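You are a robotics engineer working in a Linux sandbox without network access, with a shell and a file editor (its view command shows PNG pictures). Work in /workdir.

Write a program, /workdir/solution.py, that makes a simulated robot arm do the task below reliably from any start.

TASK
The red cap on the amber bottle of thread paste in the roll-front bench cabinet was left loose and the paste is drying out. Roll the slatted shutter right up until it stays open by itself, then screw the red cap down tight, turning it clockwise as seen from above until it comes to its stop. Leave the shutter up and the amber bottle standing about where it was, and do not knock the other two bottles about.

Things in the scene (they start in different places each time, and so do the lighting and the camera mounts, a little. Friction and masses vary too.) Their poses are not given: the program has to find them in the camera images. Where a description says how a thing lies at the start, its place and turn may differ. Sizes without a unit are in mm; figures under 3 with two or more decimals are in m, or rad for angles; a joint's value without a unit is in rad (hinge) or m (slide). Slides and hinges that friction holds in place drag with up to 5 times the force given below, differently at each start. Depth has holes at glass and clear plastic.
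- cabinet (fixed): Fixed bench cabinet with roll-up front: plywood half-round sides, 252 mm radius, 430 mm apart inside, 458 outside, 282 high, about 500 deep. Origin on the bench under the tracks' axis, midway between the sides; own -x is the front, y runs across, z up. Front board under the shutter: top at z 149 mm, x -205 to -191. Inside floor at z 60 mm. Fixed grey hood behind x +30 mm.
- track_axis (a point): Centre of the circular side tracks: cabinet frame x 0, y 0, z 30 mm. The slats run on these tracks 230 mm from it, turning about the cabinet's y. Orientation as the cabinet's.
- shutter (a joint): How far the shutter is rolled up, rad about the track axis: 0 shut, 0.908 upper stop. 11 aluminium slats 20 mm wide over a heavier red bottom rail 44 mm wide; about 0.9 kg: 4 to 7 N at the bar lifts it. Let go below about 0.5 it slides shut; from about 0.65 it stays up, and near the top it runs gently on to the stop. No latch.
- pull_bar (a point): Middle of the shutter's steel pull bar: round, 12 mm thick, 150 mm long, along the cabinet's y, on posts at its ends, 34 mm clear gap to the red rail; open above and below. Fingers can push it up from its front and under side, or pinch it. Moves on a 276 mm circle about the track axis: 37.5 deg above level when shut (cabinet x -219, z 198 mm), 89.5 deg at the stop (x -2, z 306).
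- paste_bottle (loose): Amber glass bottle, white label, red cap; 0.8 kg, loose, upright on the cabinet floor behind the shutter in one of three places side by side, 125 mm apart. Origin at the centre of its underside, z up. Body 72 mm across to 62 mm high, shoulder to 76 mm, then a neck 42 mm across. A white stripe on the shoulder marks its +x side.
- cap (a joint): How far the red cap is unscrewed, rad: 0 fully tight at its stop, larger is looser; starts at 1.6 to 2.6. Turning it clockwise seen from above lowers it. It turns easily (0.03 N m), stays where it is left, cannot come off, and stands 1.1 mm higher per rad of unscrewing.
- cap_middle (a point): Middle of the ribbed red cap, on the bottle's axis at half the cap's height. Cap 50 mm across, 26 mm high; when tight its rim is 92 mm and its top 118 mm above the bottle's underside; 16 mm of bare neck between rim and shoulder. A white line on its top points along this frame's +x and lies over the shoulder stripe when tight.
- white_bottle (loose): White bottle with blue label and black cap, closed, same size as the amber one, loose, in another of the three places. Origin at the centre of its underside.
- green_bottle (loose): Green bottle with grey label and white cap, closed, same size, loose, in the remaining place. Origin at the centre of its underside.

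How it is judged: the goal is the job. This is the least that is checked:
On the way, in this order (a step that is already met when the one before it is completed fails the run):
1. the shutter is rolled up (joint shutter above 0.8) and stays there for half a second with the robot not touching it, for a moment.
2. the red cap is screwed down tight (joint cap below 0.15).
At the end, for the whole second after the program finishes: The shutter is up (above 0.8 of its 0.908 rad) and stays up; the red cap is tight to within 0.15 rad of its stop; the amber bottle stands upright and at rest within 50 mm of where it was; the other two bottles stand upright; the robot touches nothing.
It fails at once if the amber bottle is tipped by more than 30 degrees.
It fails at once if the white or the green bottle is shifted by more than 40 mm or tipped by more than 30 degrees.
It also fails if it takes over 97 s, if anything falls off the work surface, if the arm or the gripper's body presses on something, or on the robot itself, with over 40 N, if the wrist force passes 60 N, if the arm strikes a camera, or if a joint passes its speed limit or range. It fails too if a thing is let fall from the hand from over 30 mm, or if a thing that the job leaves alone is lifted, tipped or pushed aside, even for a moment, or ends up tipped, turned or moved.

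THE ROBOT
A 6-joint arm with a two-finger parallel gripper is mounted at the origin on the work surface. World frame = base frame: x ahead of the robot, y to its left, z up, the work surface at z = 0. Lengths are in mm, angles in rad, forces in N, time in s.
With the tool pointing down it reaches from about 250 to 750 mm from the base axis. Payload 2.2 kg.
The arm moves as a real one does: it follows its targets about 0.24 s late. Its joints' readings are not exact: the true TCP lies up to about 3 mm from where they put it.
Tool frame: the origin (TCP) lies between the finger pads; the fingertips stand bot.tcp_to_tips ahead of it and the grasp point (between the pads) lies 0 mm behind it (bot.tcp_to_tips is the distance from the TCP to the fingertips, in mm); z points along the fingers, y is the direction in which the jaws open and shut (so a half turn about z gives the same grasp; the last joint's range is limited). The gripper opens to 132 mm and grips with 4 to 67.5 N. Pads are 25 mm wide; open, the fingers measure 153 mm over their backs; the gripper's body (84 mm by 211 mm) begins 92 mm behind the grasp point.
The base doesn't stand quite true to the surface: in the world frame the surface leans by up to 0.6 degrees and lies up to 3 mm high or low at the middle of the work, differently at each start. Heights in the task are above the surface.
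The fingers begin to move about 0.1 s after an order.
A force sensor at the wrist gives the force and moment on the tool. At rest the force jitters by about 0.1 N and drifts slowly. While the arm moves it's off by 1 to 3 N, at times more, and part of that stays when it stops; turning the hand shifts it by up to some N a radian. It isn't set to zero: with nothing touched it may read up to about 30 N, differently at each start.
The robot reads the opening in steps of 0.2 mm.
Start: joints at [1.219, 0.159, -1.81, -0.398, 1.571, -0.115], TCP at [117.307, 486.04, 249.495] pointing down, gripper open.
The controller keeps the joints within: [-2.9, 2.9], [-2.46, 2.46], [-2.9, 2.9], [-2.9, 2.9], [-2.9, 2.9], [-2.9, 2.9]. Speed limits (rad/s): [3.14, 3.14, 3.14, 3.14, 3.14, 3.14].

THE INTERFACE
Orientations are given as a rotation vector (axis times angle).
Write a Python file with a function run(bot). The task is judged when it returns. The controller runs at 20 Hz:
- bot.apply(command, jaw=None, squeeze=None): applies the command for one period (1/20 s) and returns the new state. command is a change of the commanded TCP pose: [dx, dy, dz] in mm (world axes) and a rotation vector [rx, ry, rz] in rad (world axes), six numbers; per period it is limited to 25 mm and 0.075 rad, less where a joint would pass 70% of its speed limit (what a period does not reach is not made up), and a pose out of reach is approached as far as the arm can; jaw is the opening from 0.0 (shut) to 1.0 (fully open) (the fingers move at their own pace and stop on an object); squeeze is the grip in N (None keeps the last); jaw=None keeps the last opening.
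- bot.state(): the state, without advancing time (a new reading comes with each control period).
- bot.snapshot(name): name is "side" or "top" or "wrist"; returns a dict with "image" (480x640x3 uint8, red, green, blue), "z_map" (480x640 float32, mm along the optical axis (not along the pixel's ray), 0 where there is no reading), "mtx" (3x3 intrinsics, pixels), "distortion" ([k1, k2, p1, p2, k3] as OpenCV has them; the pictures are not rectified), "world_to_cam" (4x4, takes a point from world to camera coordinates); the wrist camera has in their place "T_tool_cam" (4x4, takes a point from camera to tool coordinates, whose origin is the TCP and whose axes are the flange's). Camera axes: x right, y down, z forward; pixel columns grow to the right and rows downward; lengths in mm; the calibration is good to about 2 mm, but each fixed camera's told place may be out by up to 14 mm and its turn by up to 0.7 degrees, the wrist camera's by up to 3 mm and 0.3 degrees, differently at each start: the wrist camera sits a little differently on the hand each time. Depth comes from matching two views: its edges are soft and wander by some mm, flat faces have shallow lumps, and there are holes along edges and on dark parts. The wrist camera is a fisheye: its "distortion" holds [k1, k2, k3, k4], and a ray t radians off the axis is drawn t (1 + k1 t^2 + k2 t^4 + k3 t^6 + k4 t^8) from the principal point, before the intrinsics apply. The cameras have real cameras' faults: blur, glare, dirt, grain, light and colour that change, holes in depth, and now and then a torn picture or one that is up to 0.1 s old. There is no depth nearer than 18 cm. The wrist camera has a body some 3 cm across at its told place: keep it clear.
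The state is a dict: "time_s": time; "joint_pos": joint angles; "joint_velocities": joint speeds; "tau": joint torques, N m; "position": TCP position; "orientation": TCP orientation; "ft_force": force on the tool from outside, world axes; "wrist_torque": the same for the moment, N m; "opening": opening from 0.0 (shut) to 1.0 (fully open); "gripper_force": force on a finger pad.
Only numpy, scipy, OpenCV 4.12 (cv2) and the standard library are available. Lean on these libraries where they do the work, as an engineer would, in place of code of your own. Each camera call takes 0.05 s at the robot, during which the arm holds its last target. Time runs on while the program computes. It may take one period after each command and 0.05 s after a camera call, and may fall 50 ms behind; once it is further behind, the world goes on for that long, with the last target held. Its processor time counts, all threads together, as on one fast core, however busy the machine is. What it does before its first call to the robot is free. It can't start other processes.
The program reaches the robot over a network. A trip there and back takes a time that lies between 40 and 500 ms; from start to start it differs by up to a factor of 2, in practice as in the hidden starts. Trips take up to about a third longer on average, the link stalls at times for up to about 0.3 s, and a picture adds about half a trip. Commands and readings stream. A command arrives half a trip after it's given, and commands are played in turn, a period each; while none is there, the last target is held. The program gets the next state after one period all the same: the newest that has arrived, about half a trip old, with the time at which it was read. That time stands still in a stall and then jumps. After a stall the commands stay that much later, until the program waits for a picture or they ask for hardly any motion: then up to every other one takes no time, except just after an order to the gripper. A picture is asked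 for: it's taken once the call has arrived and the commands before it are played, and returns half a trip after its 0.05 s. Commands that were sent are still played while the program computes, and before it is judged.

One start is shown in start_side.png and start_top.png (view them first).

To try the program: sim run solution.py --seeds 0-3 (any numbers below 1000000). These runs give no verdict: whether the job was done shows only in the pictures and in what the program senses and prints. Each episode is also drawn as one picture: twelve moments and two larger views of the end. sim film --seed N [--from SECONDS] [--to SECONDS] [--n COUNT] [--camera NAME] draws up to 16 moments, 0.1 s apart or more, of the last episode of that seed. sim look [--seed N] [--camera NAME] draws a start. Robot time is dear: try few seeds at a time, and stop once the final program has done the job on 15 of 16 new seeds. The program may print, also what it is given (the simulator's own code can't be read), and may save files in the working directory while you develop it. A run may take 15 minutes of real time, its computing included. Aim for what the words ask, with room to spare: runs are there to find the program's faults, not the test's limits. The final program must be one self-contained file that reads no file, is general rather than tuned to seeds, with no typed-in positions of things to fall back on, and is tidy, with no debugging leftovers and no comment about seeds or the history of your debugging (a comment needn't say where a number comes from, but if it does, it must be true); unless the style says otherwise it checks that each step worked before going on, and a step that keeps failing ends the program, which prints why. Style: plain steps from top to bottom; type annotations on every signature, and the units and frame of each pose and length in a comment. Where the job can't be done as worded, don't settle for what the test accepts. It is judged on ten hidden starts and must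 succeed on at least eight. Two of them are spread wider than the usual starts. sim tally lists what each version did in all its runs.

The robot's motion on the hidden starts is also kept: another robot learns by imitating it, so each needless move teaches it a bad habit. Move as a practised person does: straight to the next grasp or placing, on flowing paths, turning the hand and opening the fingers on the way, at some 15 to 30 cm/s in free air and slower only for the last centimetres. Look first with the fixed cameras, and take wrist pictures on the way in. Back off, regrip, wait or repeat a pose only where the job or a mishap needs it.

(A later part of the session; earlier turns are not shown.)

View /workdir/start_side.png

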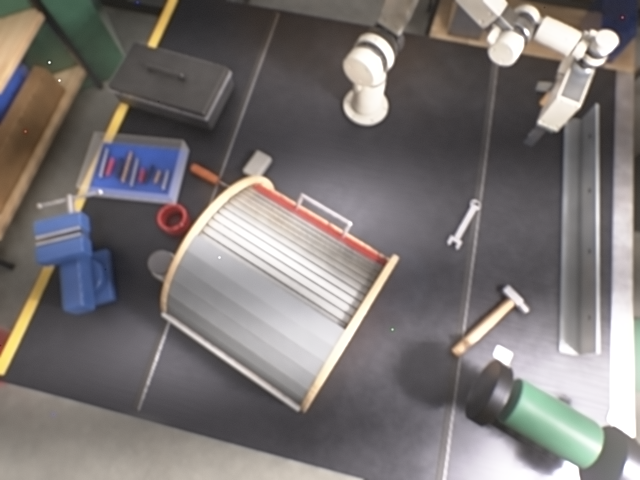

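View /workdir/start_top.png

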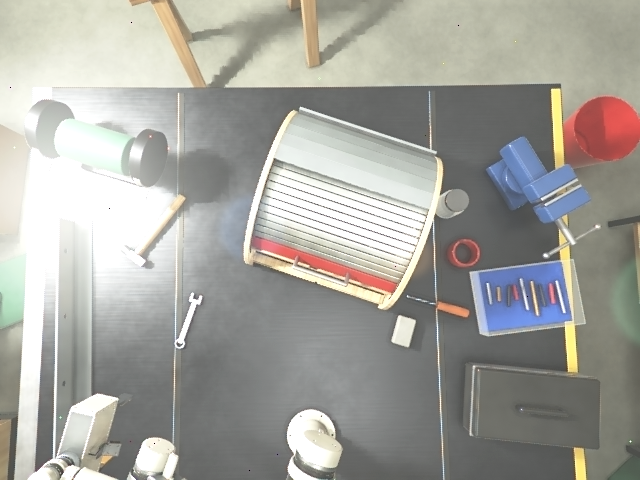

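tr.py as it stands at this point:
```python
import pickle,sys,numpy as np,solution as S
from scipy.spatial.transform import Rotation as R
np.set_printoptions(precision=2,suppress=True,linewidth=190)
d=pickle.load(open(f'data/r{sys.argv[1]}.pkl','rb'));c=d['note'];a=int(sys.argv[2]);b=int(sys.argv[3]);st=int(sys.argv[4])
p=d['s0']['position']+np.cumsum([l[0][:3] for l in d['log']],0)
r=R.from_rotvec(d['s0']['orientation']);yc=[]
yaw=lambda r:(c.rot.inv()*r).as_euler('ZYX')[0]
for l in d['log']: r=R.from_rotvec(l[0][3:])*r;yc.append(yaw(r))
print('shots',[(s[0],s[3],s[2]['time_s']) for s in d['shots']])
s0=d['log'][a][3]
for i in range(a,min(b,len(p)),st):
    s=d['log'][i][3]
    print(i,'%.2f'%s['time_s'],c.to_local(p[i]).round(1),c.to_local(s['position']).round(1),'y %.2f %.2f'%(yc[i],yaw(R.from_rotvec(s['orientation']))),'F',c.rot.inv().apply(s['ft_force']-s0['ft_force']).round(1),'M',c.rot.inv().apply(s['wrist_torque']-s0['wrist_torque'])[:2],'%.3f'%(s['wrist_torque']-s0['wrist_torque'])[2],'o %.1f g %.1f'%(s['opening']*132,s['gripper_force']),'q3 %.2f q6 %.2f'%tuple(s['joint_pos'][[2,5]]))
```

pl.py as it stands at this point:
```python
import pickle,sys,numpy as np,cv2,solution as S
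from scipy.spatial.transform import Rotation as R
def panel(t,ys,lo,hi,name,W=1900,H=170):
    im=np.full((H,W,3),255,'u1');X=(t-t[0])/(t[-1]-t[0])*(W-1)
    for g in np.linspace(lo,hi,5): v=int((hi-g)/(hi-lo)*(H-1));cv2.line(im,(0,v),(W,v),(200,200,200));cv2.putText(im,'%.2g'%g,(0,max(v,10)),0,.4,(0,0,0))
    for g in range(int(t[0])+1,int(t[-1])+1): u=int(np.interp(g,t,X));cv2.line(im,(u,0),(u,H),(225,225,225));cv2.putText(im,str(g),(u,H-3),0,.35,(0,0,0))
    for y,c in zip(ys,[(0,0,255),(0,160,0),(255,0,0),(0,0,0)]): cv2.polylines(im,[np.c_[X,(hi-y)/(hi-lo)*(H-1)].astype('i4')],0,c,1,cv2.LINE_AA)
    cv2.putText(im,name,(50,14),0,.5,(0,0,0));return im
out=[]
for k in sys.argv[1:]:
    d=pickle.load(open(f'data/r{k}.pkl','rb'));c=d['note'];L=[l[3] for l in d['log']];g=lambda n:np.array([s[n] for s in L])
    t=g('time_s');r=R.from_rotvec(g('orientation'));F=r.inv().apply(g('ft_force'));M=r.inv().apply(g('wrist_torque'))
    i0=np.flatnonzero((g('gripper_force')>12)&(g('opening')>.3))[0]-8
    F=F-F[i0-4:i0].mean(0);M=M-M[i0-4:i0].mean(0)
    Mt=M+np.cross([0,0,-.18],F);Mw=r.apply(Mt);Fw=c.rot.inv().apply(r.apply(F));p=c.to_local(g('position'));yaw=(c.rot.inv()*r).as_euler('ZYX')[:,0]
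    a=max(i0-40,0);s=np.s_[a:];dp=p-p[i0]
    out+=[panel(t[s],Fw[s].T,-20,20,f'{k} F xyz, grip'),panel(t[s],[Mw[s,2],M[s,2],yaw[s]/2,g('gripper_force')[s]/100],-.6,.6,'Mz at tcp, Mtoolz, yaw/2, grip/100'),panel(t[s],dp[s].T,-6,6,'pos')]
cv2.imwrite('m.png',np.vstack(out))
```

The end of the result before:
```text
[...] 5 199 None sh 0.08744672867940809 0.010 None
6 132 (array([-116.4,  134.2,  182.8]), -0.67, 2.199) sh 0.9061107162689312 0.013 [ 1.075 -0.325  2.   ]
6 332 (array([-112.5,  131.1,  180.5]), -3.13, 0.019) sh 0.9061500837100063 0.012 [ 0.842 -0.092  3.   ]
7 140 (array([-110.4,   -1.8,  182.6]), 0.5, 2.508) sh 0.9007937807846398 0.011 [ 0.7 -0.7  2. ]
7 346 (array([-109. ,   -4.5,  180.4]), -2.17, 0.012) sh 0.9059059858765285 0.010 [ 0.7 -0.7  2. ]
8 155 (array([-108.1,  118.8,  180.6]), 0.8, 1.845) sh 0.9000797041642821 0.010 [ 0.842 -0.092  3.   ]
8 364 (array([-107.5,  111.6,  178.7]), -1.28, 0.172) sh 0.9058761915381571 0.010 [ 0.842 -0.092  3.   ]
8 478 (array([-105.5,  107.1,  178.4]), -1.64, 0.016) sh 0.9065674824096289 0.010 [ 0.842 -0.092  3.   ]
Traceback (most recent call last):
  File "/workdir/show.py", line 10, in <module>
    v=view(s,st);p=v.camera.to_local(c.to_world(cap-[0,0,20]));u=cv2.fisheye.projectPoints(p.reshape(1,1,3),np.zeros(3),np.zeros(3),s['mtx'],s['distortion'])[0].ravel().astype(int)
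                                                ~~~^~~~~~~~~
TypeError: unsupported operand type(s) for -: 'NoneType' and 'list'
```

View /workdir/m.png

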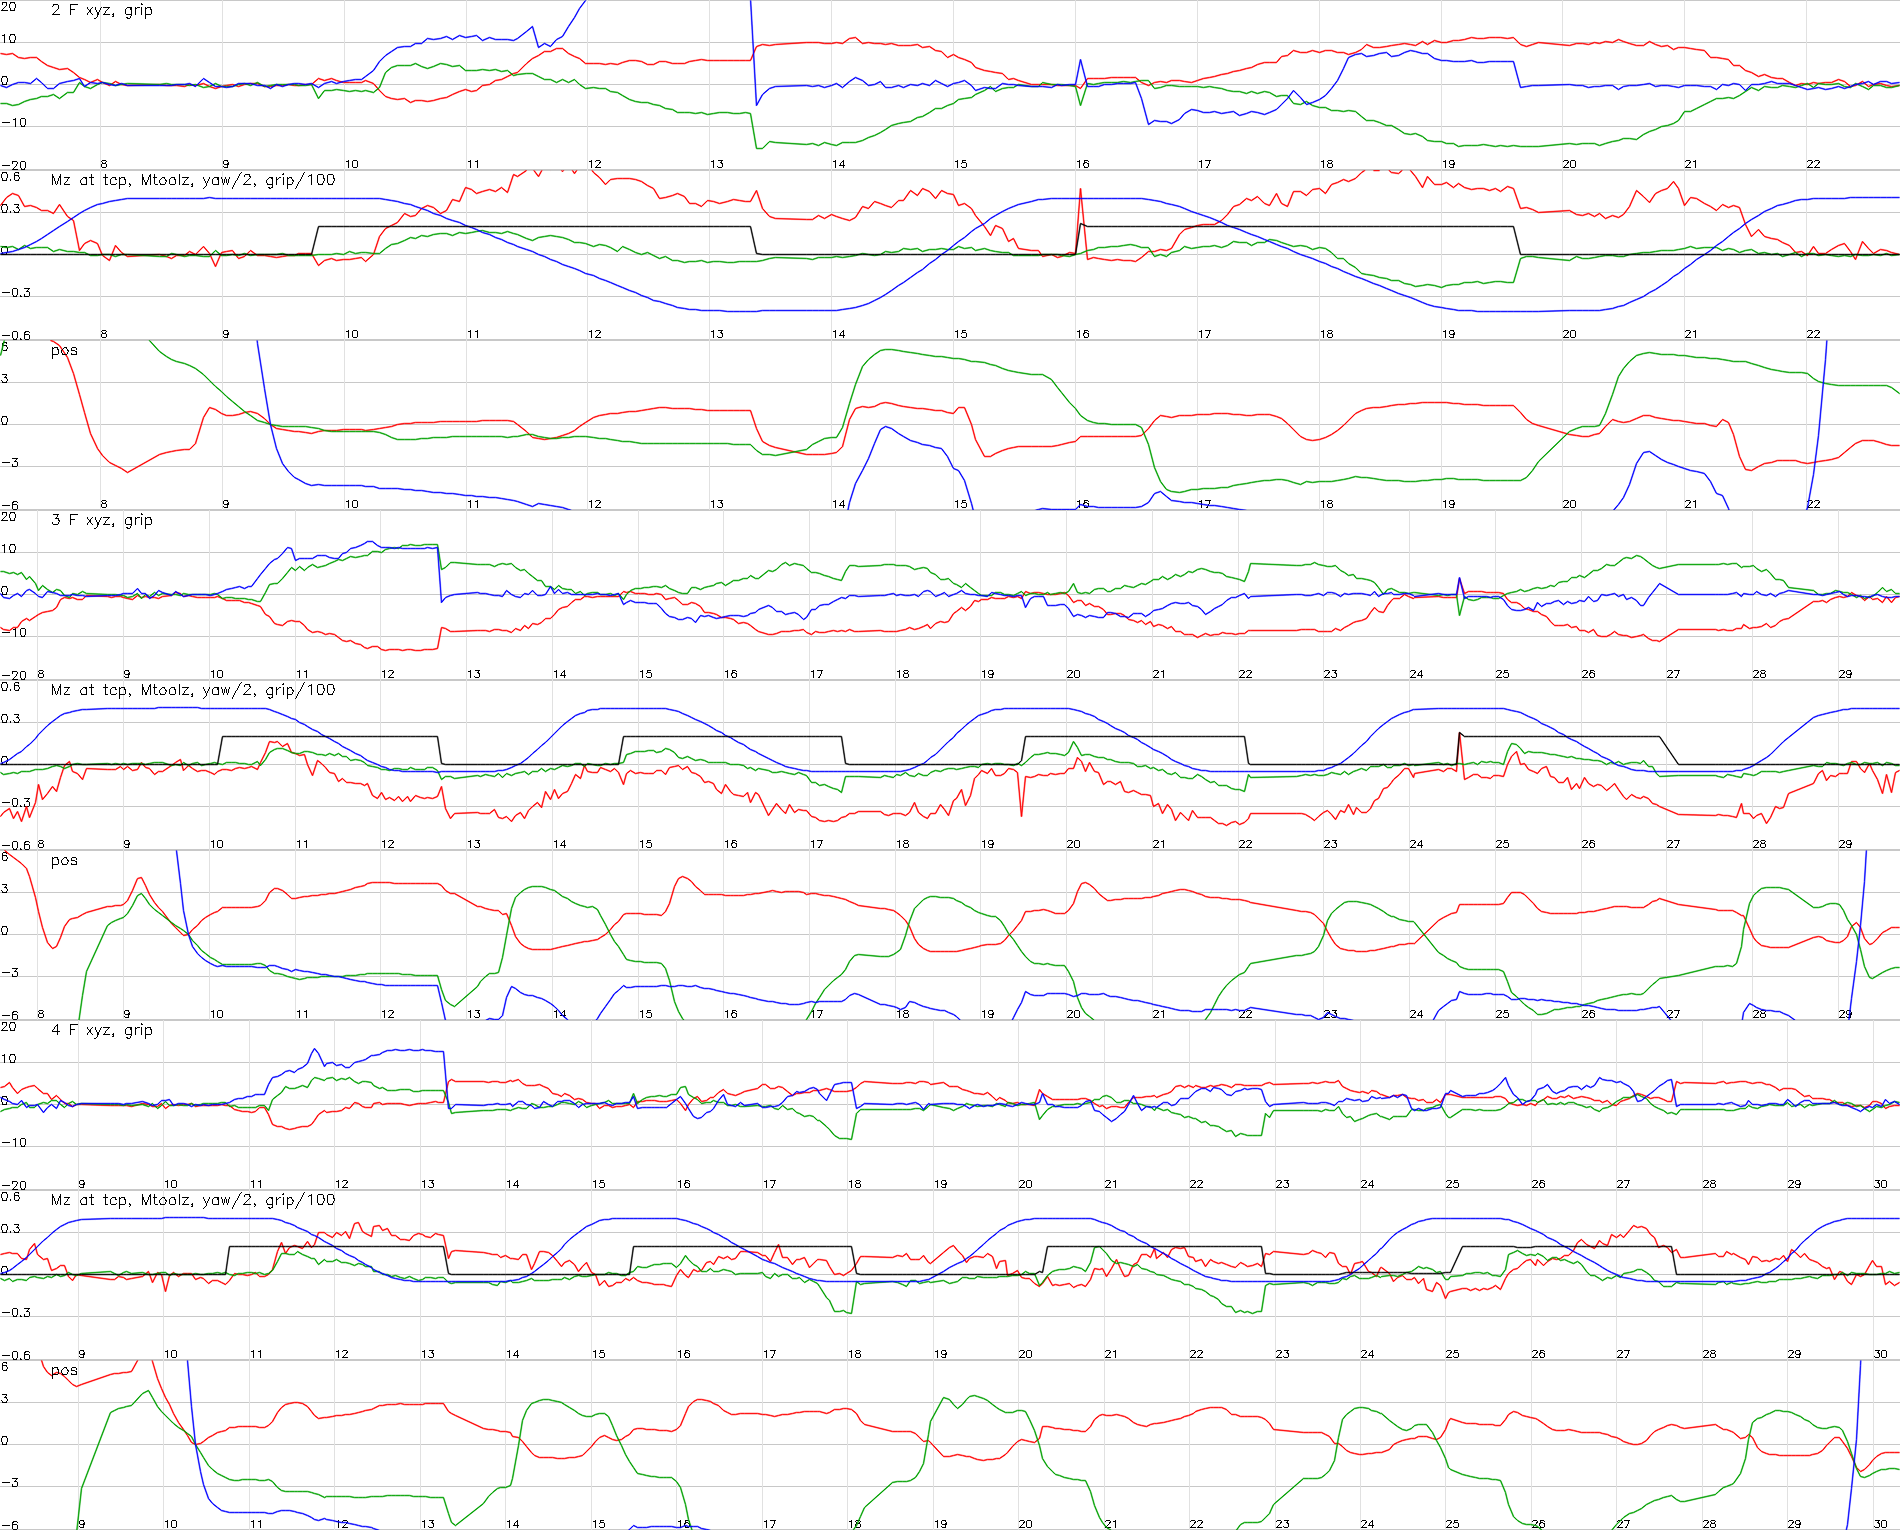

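```bash
cd /workdir; python3 tr.py 5 60 100 1; for k in 6 7 8; do python3 tr.py $k 62 125 3|cut -c1-130; done; sed -i 's/F=r.inv().apply(g(.ft_force.));M=r.inv().apply(g(.wrist_torque.))/F=g("ft_force");M=g("wrist_torque")/; s/F=F-F\[i0-4:i0\].mean(0);M=M-M\[i0-4:i0\].mean(0)/F=r.inv().apply(F-F[i0-4:i0].mean(0));M=r.inv().apply(M-M[i0-4:i0].mean(0))/; s/Fw\[s\].T,-20,20/Fw[s].T,-30,30/; s/dp=p-p\[i0\]/dp=p-p[i0+8]/; s/dp\[s\].T,-6,6/dp[s].T,-10,10/' pl.py; python3 pl.py 6 7 8
```

View /workdir/m.png

```text
shots [('top', 0, 0.2), ('wrist', 57, 3.35), ('wrist', 126, 7.0667), ('wrist', 199, 11.0167)]
60 3.55 [-268.4   -6.   257.1] [-269.7   -6.2  271.6] y -0.03 -0.03 F [0. 0. 0.] M [0. 0.] 0.000 o 30.0 g 0.0 q3 -2.27 q6 0.06
61 3.59 [-267.7   -5.6  249.4] [-269.7   -6.2  271.6] y -0.03 -0.03 F [-0.  -0.1 -0.2] M [0. 0.] 0.011 o 30.0 g 0.0 q3 -2.27 q6 0.06
62 3.64 [-266.8   -5.1  240. ] [-269.3   -6.2  271.8] y -0.02 -0.03 F [ 0.1 -0.2 -0.1] M [-0.01  0.02] 0.012 o 30.0 g 0.0 q3 -2.27 q6 0.06
63 3.69 [-265.8   -4.5  228.9] [-268.5   -6.2  272. ] y -0.02 -0.03 F [-0.1  0.1 -0.1] M [-0.    0.03] 0.012 o 30.0 g 0.0 q3 -2.27 q6 0.06
64 3.73 [-264.5   -3.9  216.1] [-267.4   -6.1  272.3] y -0.02 -0.03 F [ 0.3 -0.   1. ] M [-0.   -0.01] 0.021 o 30.0 g 0.0 q3 -2.27 q6 0.06
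65 3.78 [-262.9   -3.2  202.8] [-266.    -6.1  271.4] y -0.02 -0.03 F [ 0.7 -0.1  1.7] M [ 0.   -0.05] 0.002 o 30.0 g 0.0 q3 -2.27 q6 0.06
66 3.85 [-261.3   -2.6  191.1] [-265.4   -6.1  266.3] y -0.02 -0.03 F [-0.2 -0.5  0.7] M [0.01 0.01] 0.003 o 30.0 g 0.0 q3 -2.28 q6 0.06
67 3.89 [-259.4   -2.1  181.3] [-265.    -6.   261.6] y -0.02 -0.03 F [-0.1  0.1  0.6] M [-0.    0.02] 0.015 o 30.0 g 0.0 q3 -2.29 q6 0.06
68 3.93 [-257.1   -1.7  173.2] [-264.4   -6.   256.2] y -0.01 -0.03 F [0.3 0.6 1.4] M [ 0. -0.] 0.017 o 30.0 g 0.0 q3 -2.31 q6 0.06
69 3.98 [-254.    -1.4  167.4] [-263.5   -6.   250. ] y -0.01 -0.03 F [ 0.1 -1.   1.6] M [0.01 0.01] 0.016 o 30.0 g 0.0 q3 -2.32 q6 0.06
70 4.05 [-250.3   -1.2  164.3] [-261.3   -5.9  236.6] y -0.01 -0.03 F [ 0.1 -0.5  1.2] M [0.01 0.01] 0.008 o 30.0 g 0.0 q3 -2.35 q6 0.06
71 4.10 [-246.8   -1.1  163.7] [-259.8   -5.9  226.2] y -0.00 -0.03 F [ 0.5 -0.2  0.5] M [-0.   -0.01] 0.012 o 30.0 g 0.0 q3 -2.37 q6 0.06
72 4.15 [-243.3   -1.   164.2] [-258.4   -5.8  215.4] y -0.00 -0.03 F [ 0.9 -0.1 -0.8] M [0.01 0.03] 0.010 o 30.0 g 0.0 q3 -2.39 q6 0.06
73 4.20 [-240.1   -1.   165.3] [-256.9   -5.8  204.8] y -0.00 -0.03 F [ 1.9  0.4 -0.8] M [-0.    0.02] 0.019 o 30.0 g 0.0 q3 -2.41 q6 0.06
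74 4.25 [-236.9   -1.   166.7] [-255.3   -5.7  195.2] y -0.00 -0.03 F [ 0.6 -0.7 -0.7] M [-0.    0.04] -0.000 o 30.0 g 0.0 q3 -2.43 q6 0.06
75 4.29 [-233.8   -1.   168.3] [-253.8   -5.6  188.3] y -0.00 -0.02 F [ 1.2  0.1 -0.4] M [0.   0.01] 0.017 o 30.0 g 0.0 q3 -2.44 q6 0.06
76 4.34 [-230.7   -1.   169.9] [-251.8   -5.3  181.5] y -0.00 -0.02 F [ 0.2 -1.  -1.6] M [-0.01  0.03] 0.008 o 30.0 g 0.0 q3 -2.45 q6 0.06
77 4.38 [-229.    -1.   172.9] [-249.8   -5.2  177.3] y -0.00 -0.02 F [-0.3 -0.5 -0.9] M [-0.    0.04] 0.018 o 30.0 g 0.0 q3 -2.45 q6 0.05
78 4.43 [-227.2   -1.   175.9] [-247.5   -4.9  173.5] y -0.00 -0.02 F [0.2 0.1 0.3] M [ 0.01 -0.04] 0.015 o 30.0 g 0.0 q3 -2.45 q6 0.05
79 4.49 [-225.5   -1.   178.9] [-246.3   -4.8  169.4] y -0.00 -0.01 F [-0.3  0.1 -0.9] M [-0.04  0.04] 0.010 o 30.0 g 0.0 q3 -2.45 q6 0.05
80 4.55 [-223.7   -1.   181.9] [-244.2   -4.2  167.4] y -0.00 -0.01 F [-0.5  0.5 -0.8] M [0.   0.04] 0.022 o 30.0 g 0.0 q3 -2.44 q6 0.05
81 4.58 [-221.5   -1.   185.3] [-242.2   -3.7  167.5] y -0.00 -0.01 F [-0.1  0.2 -0.8] M [-0.    0.04] 0.015 o 30.0 g 0.0 q3 -2.44 q6 0.05
82 4.63 [-218.7   -1.   189.8] [-238.1   -3.   169.2] y -0.00 -0.01 F [-0.8  0.3 -0.8] M [-0.    0.02] 0.016 o 30.0 g 0.0 q3 -2.43 q6 0.05
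83 4.69 [-214.7   -1.   195.6] [-233.6   -2.3  172.1] y -0.00 -0.01 F [0.8 0.1 0.4] M [ 0.   -0.04] 0.006 o 30.0 g 0.0 q3 -2.41 q6 0.05
84 4.74 [-209.7   -1.   202.7] [-231.7   -2.   173.2] y -0.00 -0.00 F [-11.3  -2.4  -0.3] M [-0.52  2.27] -0.425 o 30.0 g 5.4 q3 -2.40 q6 0.04
85 4.78 [-204.2   -1.   209.7] [-231.6   -1.9  173. ] y -0.00 -0.00 F [-20.3  -4.5   7.9] M [-1.02  3.64] -0.690 o 30.0 g 9.1 q3 -2.40 q6 0.04
86 4.83 [-198.5   -1.   216.6] [-231.4   -1.8  172.8] y -0.00 -0.00 F [-33.8  -4.   14.4] M [-1.16  5.94] -0.827 o 30.0 g 14.9 q3 -2.39 q6 0.04
87 4.89 [-204.2   -1.   209.7] [-230.8   -1.8  173.5] y -0.00 -0.00 F [-36.5  -4.7  14.3] M [-1.36  6.48] -0.870 o 30.0 g 16.0 q3 -2.38 q6 0.04
88 4.95 [-209.7   -1.   202.7] [-228.5   -1.8  176.5] y -0.00 -0.00 F [-36.5  -6.5  13.9] M [-1.6   6.35] -0.940 o 30.0 g 15.7 q3 -2.36 q6 0.04
89 4.98 [-214.7   -1.   195.6] [-226.4   -1.8  179.2] y -0.00 -0.00 F [-33.2  -7.6  12.1] M [-1.69  5.92] -0.934 o 30.0 g 14.5 q3 -2.35 q6 0.04
90 5.03 [-218.7   -1.   189.8] [-222.3   -1.7  184.3] y -0.00 -0.00 F [-26.2  -8.    8.1] M [-1.8   4.82] -0.916 o 30.0 g 11.8 q3 -2.33 q6 0.04
91 5.10 [-221.5   -1.   185.3] [-215.8   -1.6  192.2] y -0.00 -0.00 F [-15.4 -10.3   2.3] M [-1.88  3.02] -0.841 o 30.0 g 7.4 q3 -2.30 q6 0.04
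92 5.15 [-223.7   -1.   181.9] [-211.2   -1.3  197.6] y -0.00 -0.00 F [-6.  -5.3 -1.5] M [-1.02  1.53] -0.491 o 30.0 g 3.9 q3 -2.28 q6 0.04
93 5.19 [-225.5   -1.   178.9] [-208.9   -1.1  200.3] y -0.00 -0.00 F [-3.9 -3.2 -1.9] M [-0.59  1.12] -0.298 o 30.0 g 2.9 q3 -2.28 q6 0.04
94 5.25 [-227.2   -1.   175.9] [-208.6   -0.9  200.7] y -0.00 -0.00 F [-3.3 -2.6 -1.6] M [-0.48  0.81] -0.242 o 30.0 g 2.0 q3 -2.28 q6 0.04
95 5.28 [-229.    -1.   172.9] [-208.6   -0.9  200.7] y -0.00 -0.00 F [-2.  -2.  -1.4] M [-0.38  0.58] -0.174 o 30.0 g 1.5 q3 -2.28 q6 0.04
96 5.34 [-230.7   -1.   169.9] [-209.4   -0.4  200.1] y -0.00 -0.00 F [ 0.8 -0.   0.9] M [-0.   -0.06] 0.015 o 30.0 g 0.0 q3 -2.29 q6 0.04
97 5.40 [-233.8   -1.   168.3] [-212.2   -0.5  197.4] y -0.00 -0.00 F [0.4 0.4 0.9] M [ 0.01 -0.01] 0.010 o 30.0 g 0.0 q3 -2.31 q6 0.04
98 5.45 [-236.9   -1.   166.7] [-215.    -0.7  194. ] y -0.00 -0.00 F [ 0.5 -0.1  0.5] M [-0.01  0.01] -0.007 o 30.0 g 0.0 q3 -2.32 q6 0.04
99 5.49 [-240.1   -1.   165.3] [-217.    -0.7  191.1] y -0.00 -0.00 F [ 0.5 -0.2 -0.5] M [-0.02  0.01] 0.006 o 30.0 g 0.0 q3 -2.33 q6 0.04
shots [('top', 0, 0.1333), ('wrist', 44, 2.525), ('wrist', 132, 7.1083), ('wrist', 332, 17.325)]
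62 3.48 [-234.1    0.   169.3] [-254.3    1.5  177.1] y -0.00 -0.01 F [0. 0. 0.] M [0. 0.] 0.000 o 30.0 g 0.0 q3 -2.45 q6 0.72
65 3.63 [-228.     0.   177.2] [-246.4   -0.3  169.8] y 0.00 -0.00 F [1.1 0.7 0.2] M [ 0.02 -0.04] 0.026 o 30.0 g 0.0 q3 -2.45 q6 
68 3.78 [-222.2    0.   186.8] [-237.4   -0.3  171.1] y 0.00 -0.00 F [2.2 0.5 0.5] M [ 0.02 -0.04] 0.026 o 30.0 g 0.0 q3 -2.44 q6 
71 3.93 [-209.6    0.   204.9] [-231.9    0.6  174.3] y 0.00 0.00 F [-14.1  -1.2   5.6] M [-0.37  2.74] -0.422 o 30.0 g 7.1 q3 -2.
74 4.08 [-192.5   -0.   225.2] [-228.     0.3  179.5] y 0.00 0.00 F [-12.5  -0.5   3.2] M [-0.3   2.66] -0.403 o 30.0 g 6.7 q3 -2.
77 4.23 [-173.3   -0.   243.5] [-216.7    0.   193.5] y 0.00 0.00 F [-4.5 -1.  -2. ] M [-0.23  1.36] -0.194 o 30.0 g 3.3 q3 -2.34 
80 4.38 [-152.1   -0.   259.5] [-201.     0.3  211.7] y 0.00 0.00 F [-1.4 -0.3 -3.3] M [0.   0.96] -0.092 o 30.0 g 2.3 q3 -2.27 q6
83 4.53 [-129.1   -0.   272.7] [-182.8    0.6  230.5] y 0.00 0.00 F [-3.   0.  -3.8] M [0.1  0.88] -0.047 o 30.0 g 2.1 q3 -2.19 q6
86 4.68 [-104.6   -0.   282.8] [-162.3    0.9  251. ] y 0.00 0.00 F [-1.4  0.4 -3.3] M [0.06 0.81] -0.058 o 30.0 g 1.9 q3 -2.12 q6
89 4.83 [-79.  -0. 290.] [-140.1    0.9  266.1] y 0.00 0.00 F [-2.1  0.4 -3.2] M [-0.01  0.75] -0.076 o 30.0 g 1.7 q3 -2.04 q6 0.5
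92 4.98 [-53.7   0.  294.6] [-116.2    0.8  277.9] y 0.00 0.00 F [-2.  -0.1 -2.3] M [-0.13  0.64] -0.084 o 30.0 g 1.5 q3 -1.96 q6 
95 5.13 [-39.2   0.  296.2] [-91.    0.6 287. ] y 0.00 0.00 F [ 0.3 -0.7 -0.5] M [-0.25  0.54] -0.115 o 30.0 g 1.2 q3 -1.88 q6 0.4
98 5.28 [-28.8   0.  296.8] [-66.2   0.6 293.5] y 0.00 -0.00 F [ 0.9 -0.4 -0.1] M [-0.13  0.25] -0.047 o 30.0 g 0.7 q3 -1.80 q6 0.
101 5.43 [-19.4  -0.  297.1] [-47.7   0.5 296.9] y 0.00 -0.00 F [ 1.2  0.  -0.4] M [-0.04  0.07] -0.019 o 30.0 g 0.3 q3 -1.74 q6 0
104 5.58 [-17.2   0.  296.9] [-34.5   0.5 298.2] y 0.00 -0.00 F [2.2 0.9 0.3] M [-0.   -0.02] 0.006 o 30.0 g 0.0 q3 -1.70 q6 0.43
107 5.73 [-28.6  -0.  295.7] [-24.3   0.5 298.2] y 0.00 -0.00 F [1.9 1.1 1. ] M [ 0.01 -0.06] 0.017 o 30.0 g 0.0 q3 -1.67 q6 0.43
110 5.88 [-54.7  -0.  292.8] [-20.    0.4 297.7] y 0.00 -0.00 F [1.5 0.2 0.4] M [-0.01 -0.02] 0.010 o 51.6 g 0.0 q3 -1.66 q6 0.42
113 6.03 [-93.   -0.  288.5] [-24.4  -1.3 294.9] y 0.00 -0.00 F [ 3.2 -0.2  0.1] M [-0.01 -0.16] 0.018 o 76.5 g 0.0 q3 -1.67 q6 0.
116 6.18 [-131.2   -0.   284.3] [-44.6  -2.2 291.8] y 0.00 -0.01 F [ 3.  -0.6  0.8] M [-0.01 -0.12] 0.026 o 77.9 g 0.0 q3 -1.74 q6
119 6.33 [-157.3   -0.   281.4] [-76.3  -1.6 289. ] y 0.00 -0.01 F [1.4 0.4 0.1] M [ 0.02 -0.07] 0.007 o 78.0 g 0.0 q3 -1.83 q6 0.
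122 6.48 [-168.8   -0.   280.1] [-111.8   -1.1  285.5] y 0.00 -0.00 F [ 2.1 -0.4  0. ] M [ 0.02 -0.04] 0.023 o 78.0 g 0.0 q3 -1.92
shots [('top', 0, 0.1333), ('wrist', 50, 2.8417), ('wrist', 140, 7.5333), ('wrist', 346, 18.025)]
62 3.49 [-252.5   -0.   164.7] [-269.6    2.9  223.2] y -0.00 -0.01 F [0. 0. 0.] M [0. 0.] 0.000 o 30.0 g 0.0 q3 -2.09 q6 0.86
65 3.63 [-242.    -0.   165.5] [-262.9    2.7  195.3] y -0.00 -0.01 F [-0.2  0.4 -1.5] M [0.02 0.01] 0.006 o 30.0 g 0.0 q3 -2.13 q
68 3.79 [-232.6   -0.   170.1] [-253.3    2.   175.5] y -0.00 -0.00 F [ 0.4 -0.  -0.9] M [-0.01  0.01] 0.016 o 30.0 g 0.0 q3 -2.14
71 3.93 [-227.1   -0.   178.8] [-246.2   -0.6  167.9] y -0.00 -0.00 F [ 0.1 -0.8 -1.4] M [-0.02  0.02] -0.006 o 30.0 g 0.0 q3 -2.1
74 3.97 [-220.5   -0.   189.4] [-244.4   -1.1  167.4] y -0.00 -0.00 F [ 0.2 -1.5 -2.1] M [-0.03  0.04] 0.000 o 30.0 g 0.0 q3 -2.14
77 4.23 [-206.4   -0.   209.1] [-229.8    0.8  175.8] y -0.00 -0.00 F [ 0.9 -1.  -0.4] M [-0.04  0.13] 0.004 o 30.0 g 0.8 q3 -2.10
80 4.39 [-188.6   -0.   229.2] [-229.8    0.7  175.8] y -0.00 0.00 F [-8.7 -0.3 -2. ] M [0.15 1.79] -0.028 o 30.0 g 4.5 q3 -2.09 q
83 4.54 [-168.7   -0.   247.3] [-225.7    0.5  181.7] y -0.00 0.01 F [-5.2  2.4 -7. ] M [0.63 1.28] 0.070 o 30.0 g 3.0 q3 -2.07 q6
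86 4.69 [-146.8   -0.   262.9] [-214.2    0.2  196.2] y -0.00 0.01 F [-3.5 -0.5 -6.1] M [0.15 1.17] -0.054 o 30.0 g 2.7 q3 -2.02 q
89 4.84 [-123.1   -0.   275.5] [-198.     0.4  214.7] y -0.00 0.00 F [-3.2 -0.2 -4.3] M [0.03 1.12] -0.089 o 30.0 g 2.6 q3 -1.96 q
92 4.98 [-97.9  -0.  284.9] [-180.3    0.7  233. ] y -0.00 0.00 F [-4.2 -0.6 -5.9] M [0.09 1.08] -0.066 o 30.0 g 2.5 q3 -1.89 q6 0
95 5.13 [-71.8  -0.  291.6] [-159.2    1.1  253.9] y -0.00 0.00 F [-3.6  0.5 -4.7] M [0.06 1.02] -0.051 o 30.0 g 2.3 q3 -1.81 q6 0
98 5.28 [-48.2  -0.  295.3] [-136.5    1.1  268.4] y -0.00 0.00 F [-3.4 -0.1 -4.7] M [0.07 0.98] -0.052 o 30.0 g 2.2 q3 -1.72 q6 0
101 5.43 [-36.   -0.  296.4] [-112.1    1.1  279.7] y -0.00 0.00 F [-3.7 -1.4 -5.1] M [-0.01  0.92] -0.076 o 30.0 g 2.1 q3 -1.64 q
104 5.59 [-25.6  -0.  296.9] [-84.9   1.1 289. ] y -0.00 0.00 F [-2.6 -0.3 -2.5] M [-0.13  0.83] -0.092 o 30.0 g 1.9 q3 -1.54 q6 0
107 5.73 [-17.7  -0.  297.1] [-62.2   1.  294.4] y -0.00 0.00 F [-0.6 -0.7 -1.3] M [-0.01  0.59] -0.032 o 30.0 g 1.4 q3 -1.47 q6 0
110 5.89 [-19.2  -0.  296.7] [-44.4   0.9 297.3] y -0.00 0.00 F [-1.6 -0.7 -1.9] M [0.14 0.49] 0.005 o 30.0 g 1.1 q3 -1.41 q6 0.56
113 6.04 [-35.7  -0.  294.9] [-31.8   0.9 298.6] y -0.00 0.00 F [-0.9  0.  -1.4] M [0.12 0.39] 0.020 o 30.0 g 0.9 q3 -1.36 q6 0.55
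116 6.19 [-66.6  -0.  291.5] [-22.1   0.7 299. ] y -0.00 -0.00 F [-0.8 -0.2 -0.1] M [0.05 0.19] 0.010 o 31.0 g 0.5 q3 -1.33 q6 0.5
119 6.34 [-106.2   -0.   287.1] [-20.    0.3 298.3] y -0.00 -0.00 F [-0.3 -0.4  0.7] M [0.03 0.12] 0.015 o 65.2 g 0.4 q3 -1.32 q6 
122 6.48 [-141.5   -0.   283.2] [-27.9  -2.6 292.9] y -0.00 -0.00 F [ 1.1 -1.3 -0.7] M [-0.02 -0.11] -0.012 o 77.4 g 0.0 q3 -1.36 
shots [('top', 0, 0.1583), ('wrist', 67, 3.7333), ('wrist', 155, 8.375), ('wrist', 364, 19.0667), ('wrist', 478, 25.0167)]
62 3.31 [-280.2   -1.6  268.2] [-284.8   16.6  268.3] y -0.01 -0.00 F [0. 0. 0.] M [0. 0.] 0.000 o 30.0 g 0.0 q3 -2.23 q6 -0.67
65 3.45 [-280.2   -1.6  268.2] [-281.9    5.3  268.9] y -0.01 -0.01 F [0.3 0.1 0.9] M [ 0.   -0.01] -0.012 o 30.0 g 0.0 q3 -2.21 q
68 3.85 [-279.5   -1.5  264.6] [-280.1   -0.7  269. ] y -0.01 -0.01 F [-0.   0.3 -0. ] M [0.04 0.02] -0.022 o 30.0 g 0.0 q3 -2.20 
71 4.00 [-276.3   -1.3  247.1] [-279.7   -1.2  269.1] y -0.01 -0.01 F [-0.1  0.5  0.1] M [0.05 0.04] -0.010 o 30.0 g 0.0 q3 -2.20 
74 4.14 [-270.2   -0.8  214.2] [-277.    -3.5  268.7] y -0.01 -0.01 F [0.4 0.  1.5] M [ 0.01 -0.03] -0.017 o 30.0 g 0.0 q3 -2.20 q
77 4.29 [-262.1   -0.3  180.2] [-275.2   -5.   254.3] y -0.01 -0.01 F [-0.1  0.4  1.6] M [0.01 0.05] -0.026 o 30.0 g 0.0 q3 -2.24 
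80 4.45 [-251.4   -0.   164.6] [-269.1   -6.   226.4] y -0.00 -0.01 F [0.7 1.4 0.6] M [0.04 0.02] 0.005 o 30.0 g 0.0 q3 -2.29 q6 -
83 4.60 [-241.3   -0.   165.8] [-262.3   -5.3  195.7] y -0.00 -0.01 F [-0.4 -0.3 -0. ] M [0.05 0.04] -0.006 o 30.0 g 0.0 q3 -2.34 
86 4.75 [-232.    -0.   170.5] [-253.8   -4.4  176.6] y -0.00 -0.01 F [ 0.3 -0.3  0.1] M [0.02 0.02] -0.008 o 30.0 g 0.0 q3 -2.36 
89 4.89 [-226.7   -0.   179.4] [-247.6   -1.4  168. ] y 0.00 -0.01 F [ 0.2  0.4 -1.1] M [0.06 0.07] -0.005 o 30.0 g 0.0 q3 -2.36 q
92 5.05 [-219.9   -0.   190.3] [-235.3   -1.5  172.8] y 0.00 -0.00 F [ 0.2 -0.1  0.7] M [ 0.02 -0.04] -0.001 o 30.0 g 0.0 q3 -2.33
95 5.18 [-205.4   -0.   210.3] [-230.9   -0.8  175.8] y 0.00 -0.00 F [-12.6  -1.5   0.5] M [-0.25  2.43] -0.338 o 30.0 g 5.9 q3 -2
98 5.34 [-187.6   -0.   230.3] [-225.8   -0.9  182.2] y 0.00 -0.01 F [-20.1   0.4   3.9] M [0.04 3.86] -0.216 o 30.0 g 9.4 q3 -2.2
101 5.50 [-167.7   -0.   248.1] [-211.2   -1.   199.7] y 0.00 -0.01 F [-5.4 -3.5 -3.9] M [-0.53  1.48] -0.299 o 30.0 g 3.4 q3 -2.2
104 5.64 [-145.8    0.   263.5] [-195.4   -0.3  217.3] y 0.00 -0.00 F [-4.3  0.5 -5.7] M [0.06 1.27] -0.144 o 30.0 g 2.8 q3 -2.12 
107 5.78 [-122.2    0.   275.9] [-177.2   -0.1  237.9] y 0.00 -0.00 F [-5.7  0.3 -4.1] M [0.17 1.17] -0.111 o 30.0 g 2.6 q3 -2.04 
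110 5.95 [-97.1   0.  285.2] [-153.7   -0.3  256.7] y 0.00 -0.00 F [-3.6  0.5 -3.8] M [0.12 1.12] -0.111 o 30.0 g 2.4 q3 -1.93 q6 
113 6.09 [-71.2   0.  291.7] [-132.    -0.4  269.8] y 0.00 -0.00 F [-4.9 -0.6 -2.6] M [0.07 1.03] -0.127 o 30.0 g 2.2 q3 -1.84 q6 
116 6.25 [-47.8   0.  295.3] [-106.1   -0.6  281.3] y 0.00 -0.00 F [-3.3 -0.2 -2.2] M [-0.04  0.92] -0.130 o 30.0 g 1.9 q3 -1.74 q
119 6.39 [-35.9   0.  296.4] [-81.9  -0.9 289.1] y 0.00 -0.00 F [-2.7 -0.4 -2.4] M [-0.14  0.79] -0.139 o 30.0 g 1.7 q3 -1.65 q6 -
122 6.54 [-25.5   0.  296.9] [-58.6  -0.9 294.5] y 0.00 -0.00 F [-1.9 -1.2 -1.5] M [-0.16  0.5 ] -0.123 o 30.0 g 1.2 q3 -1.56 q6 -
```

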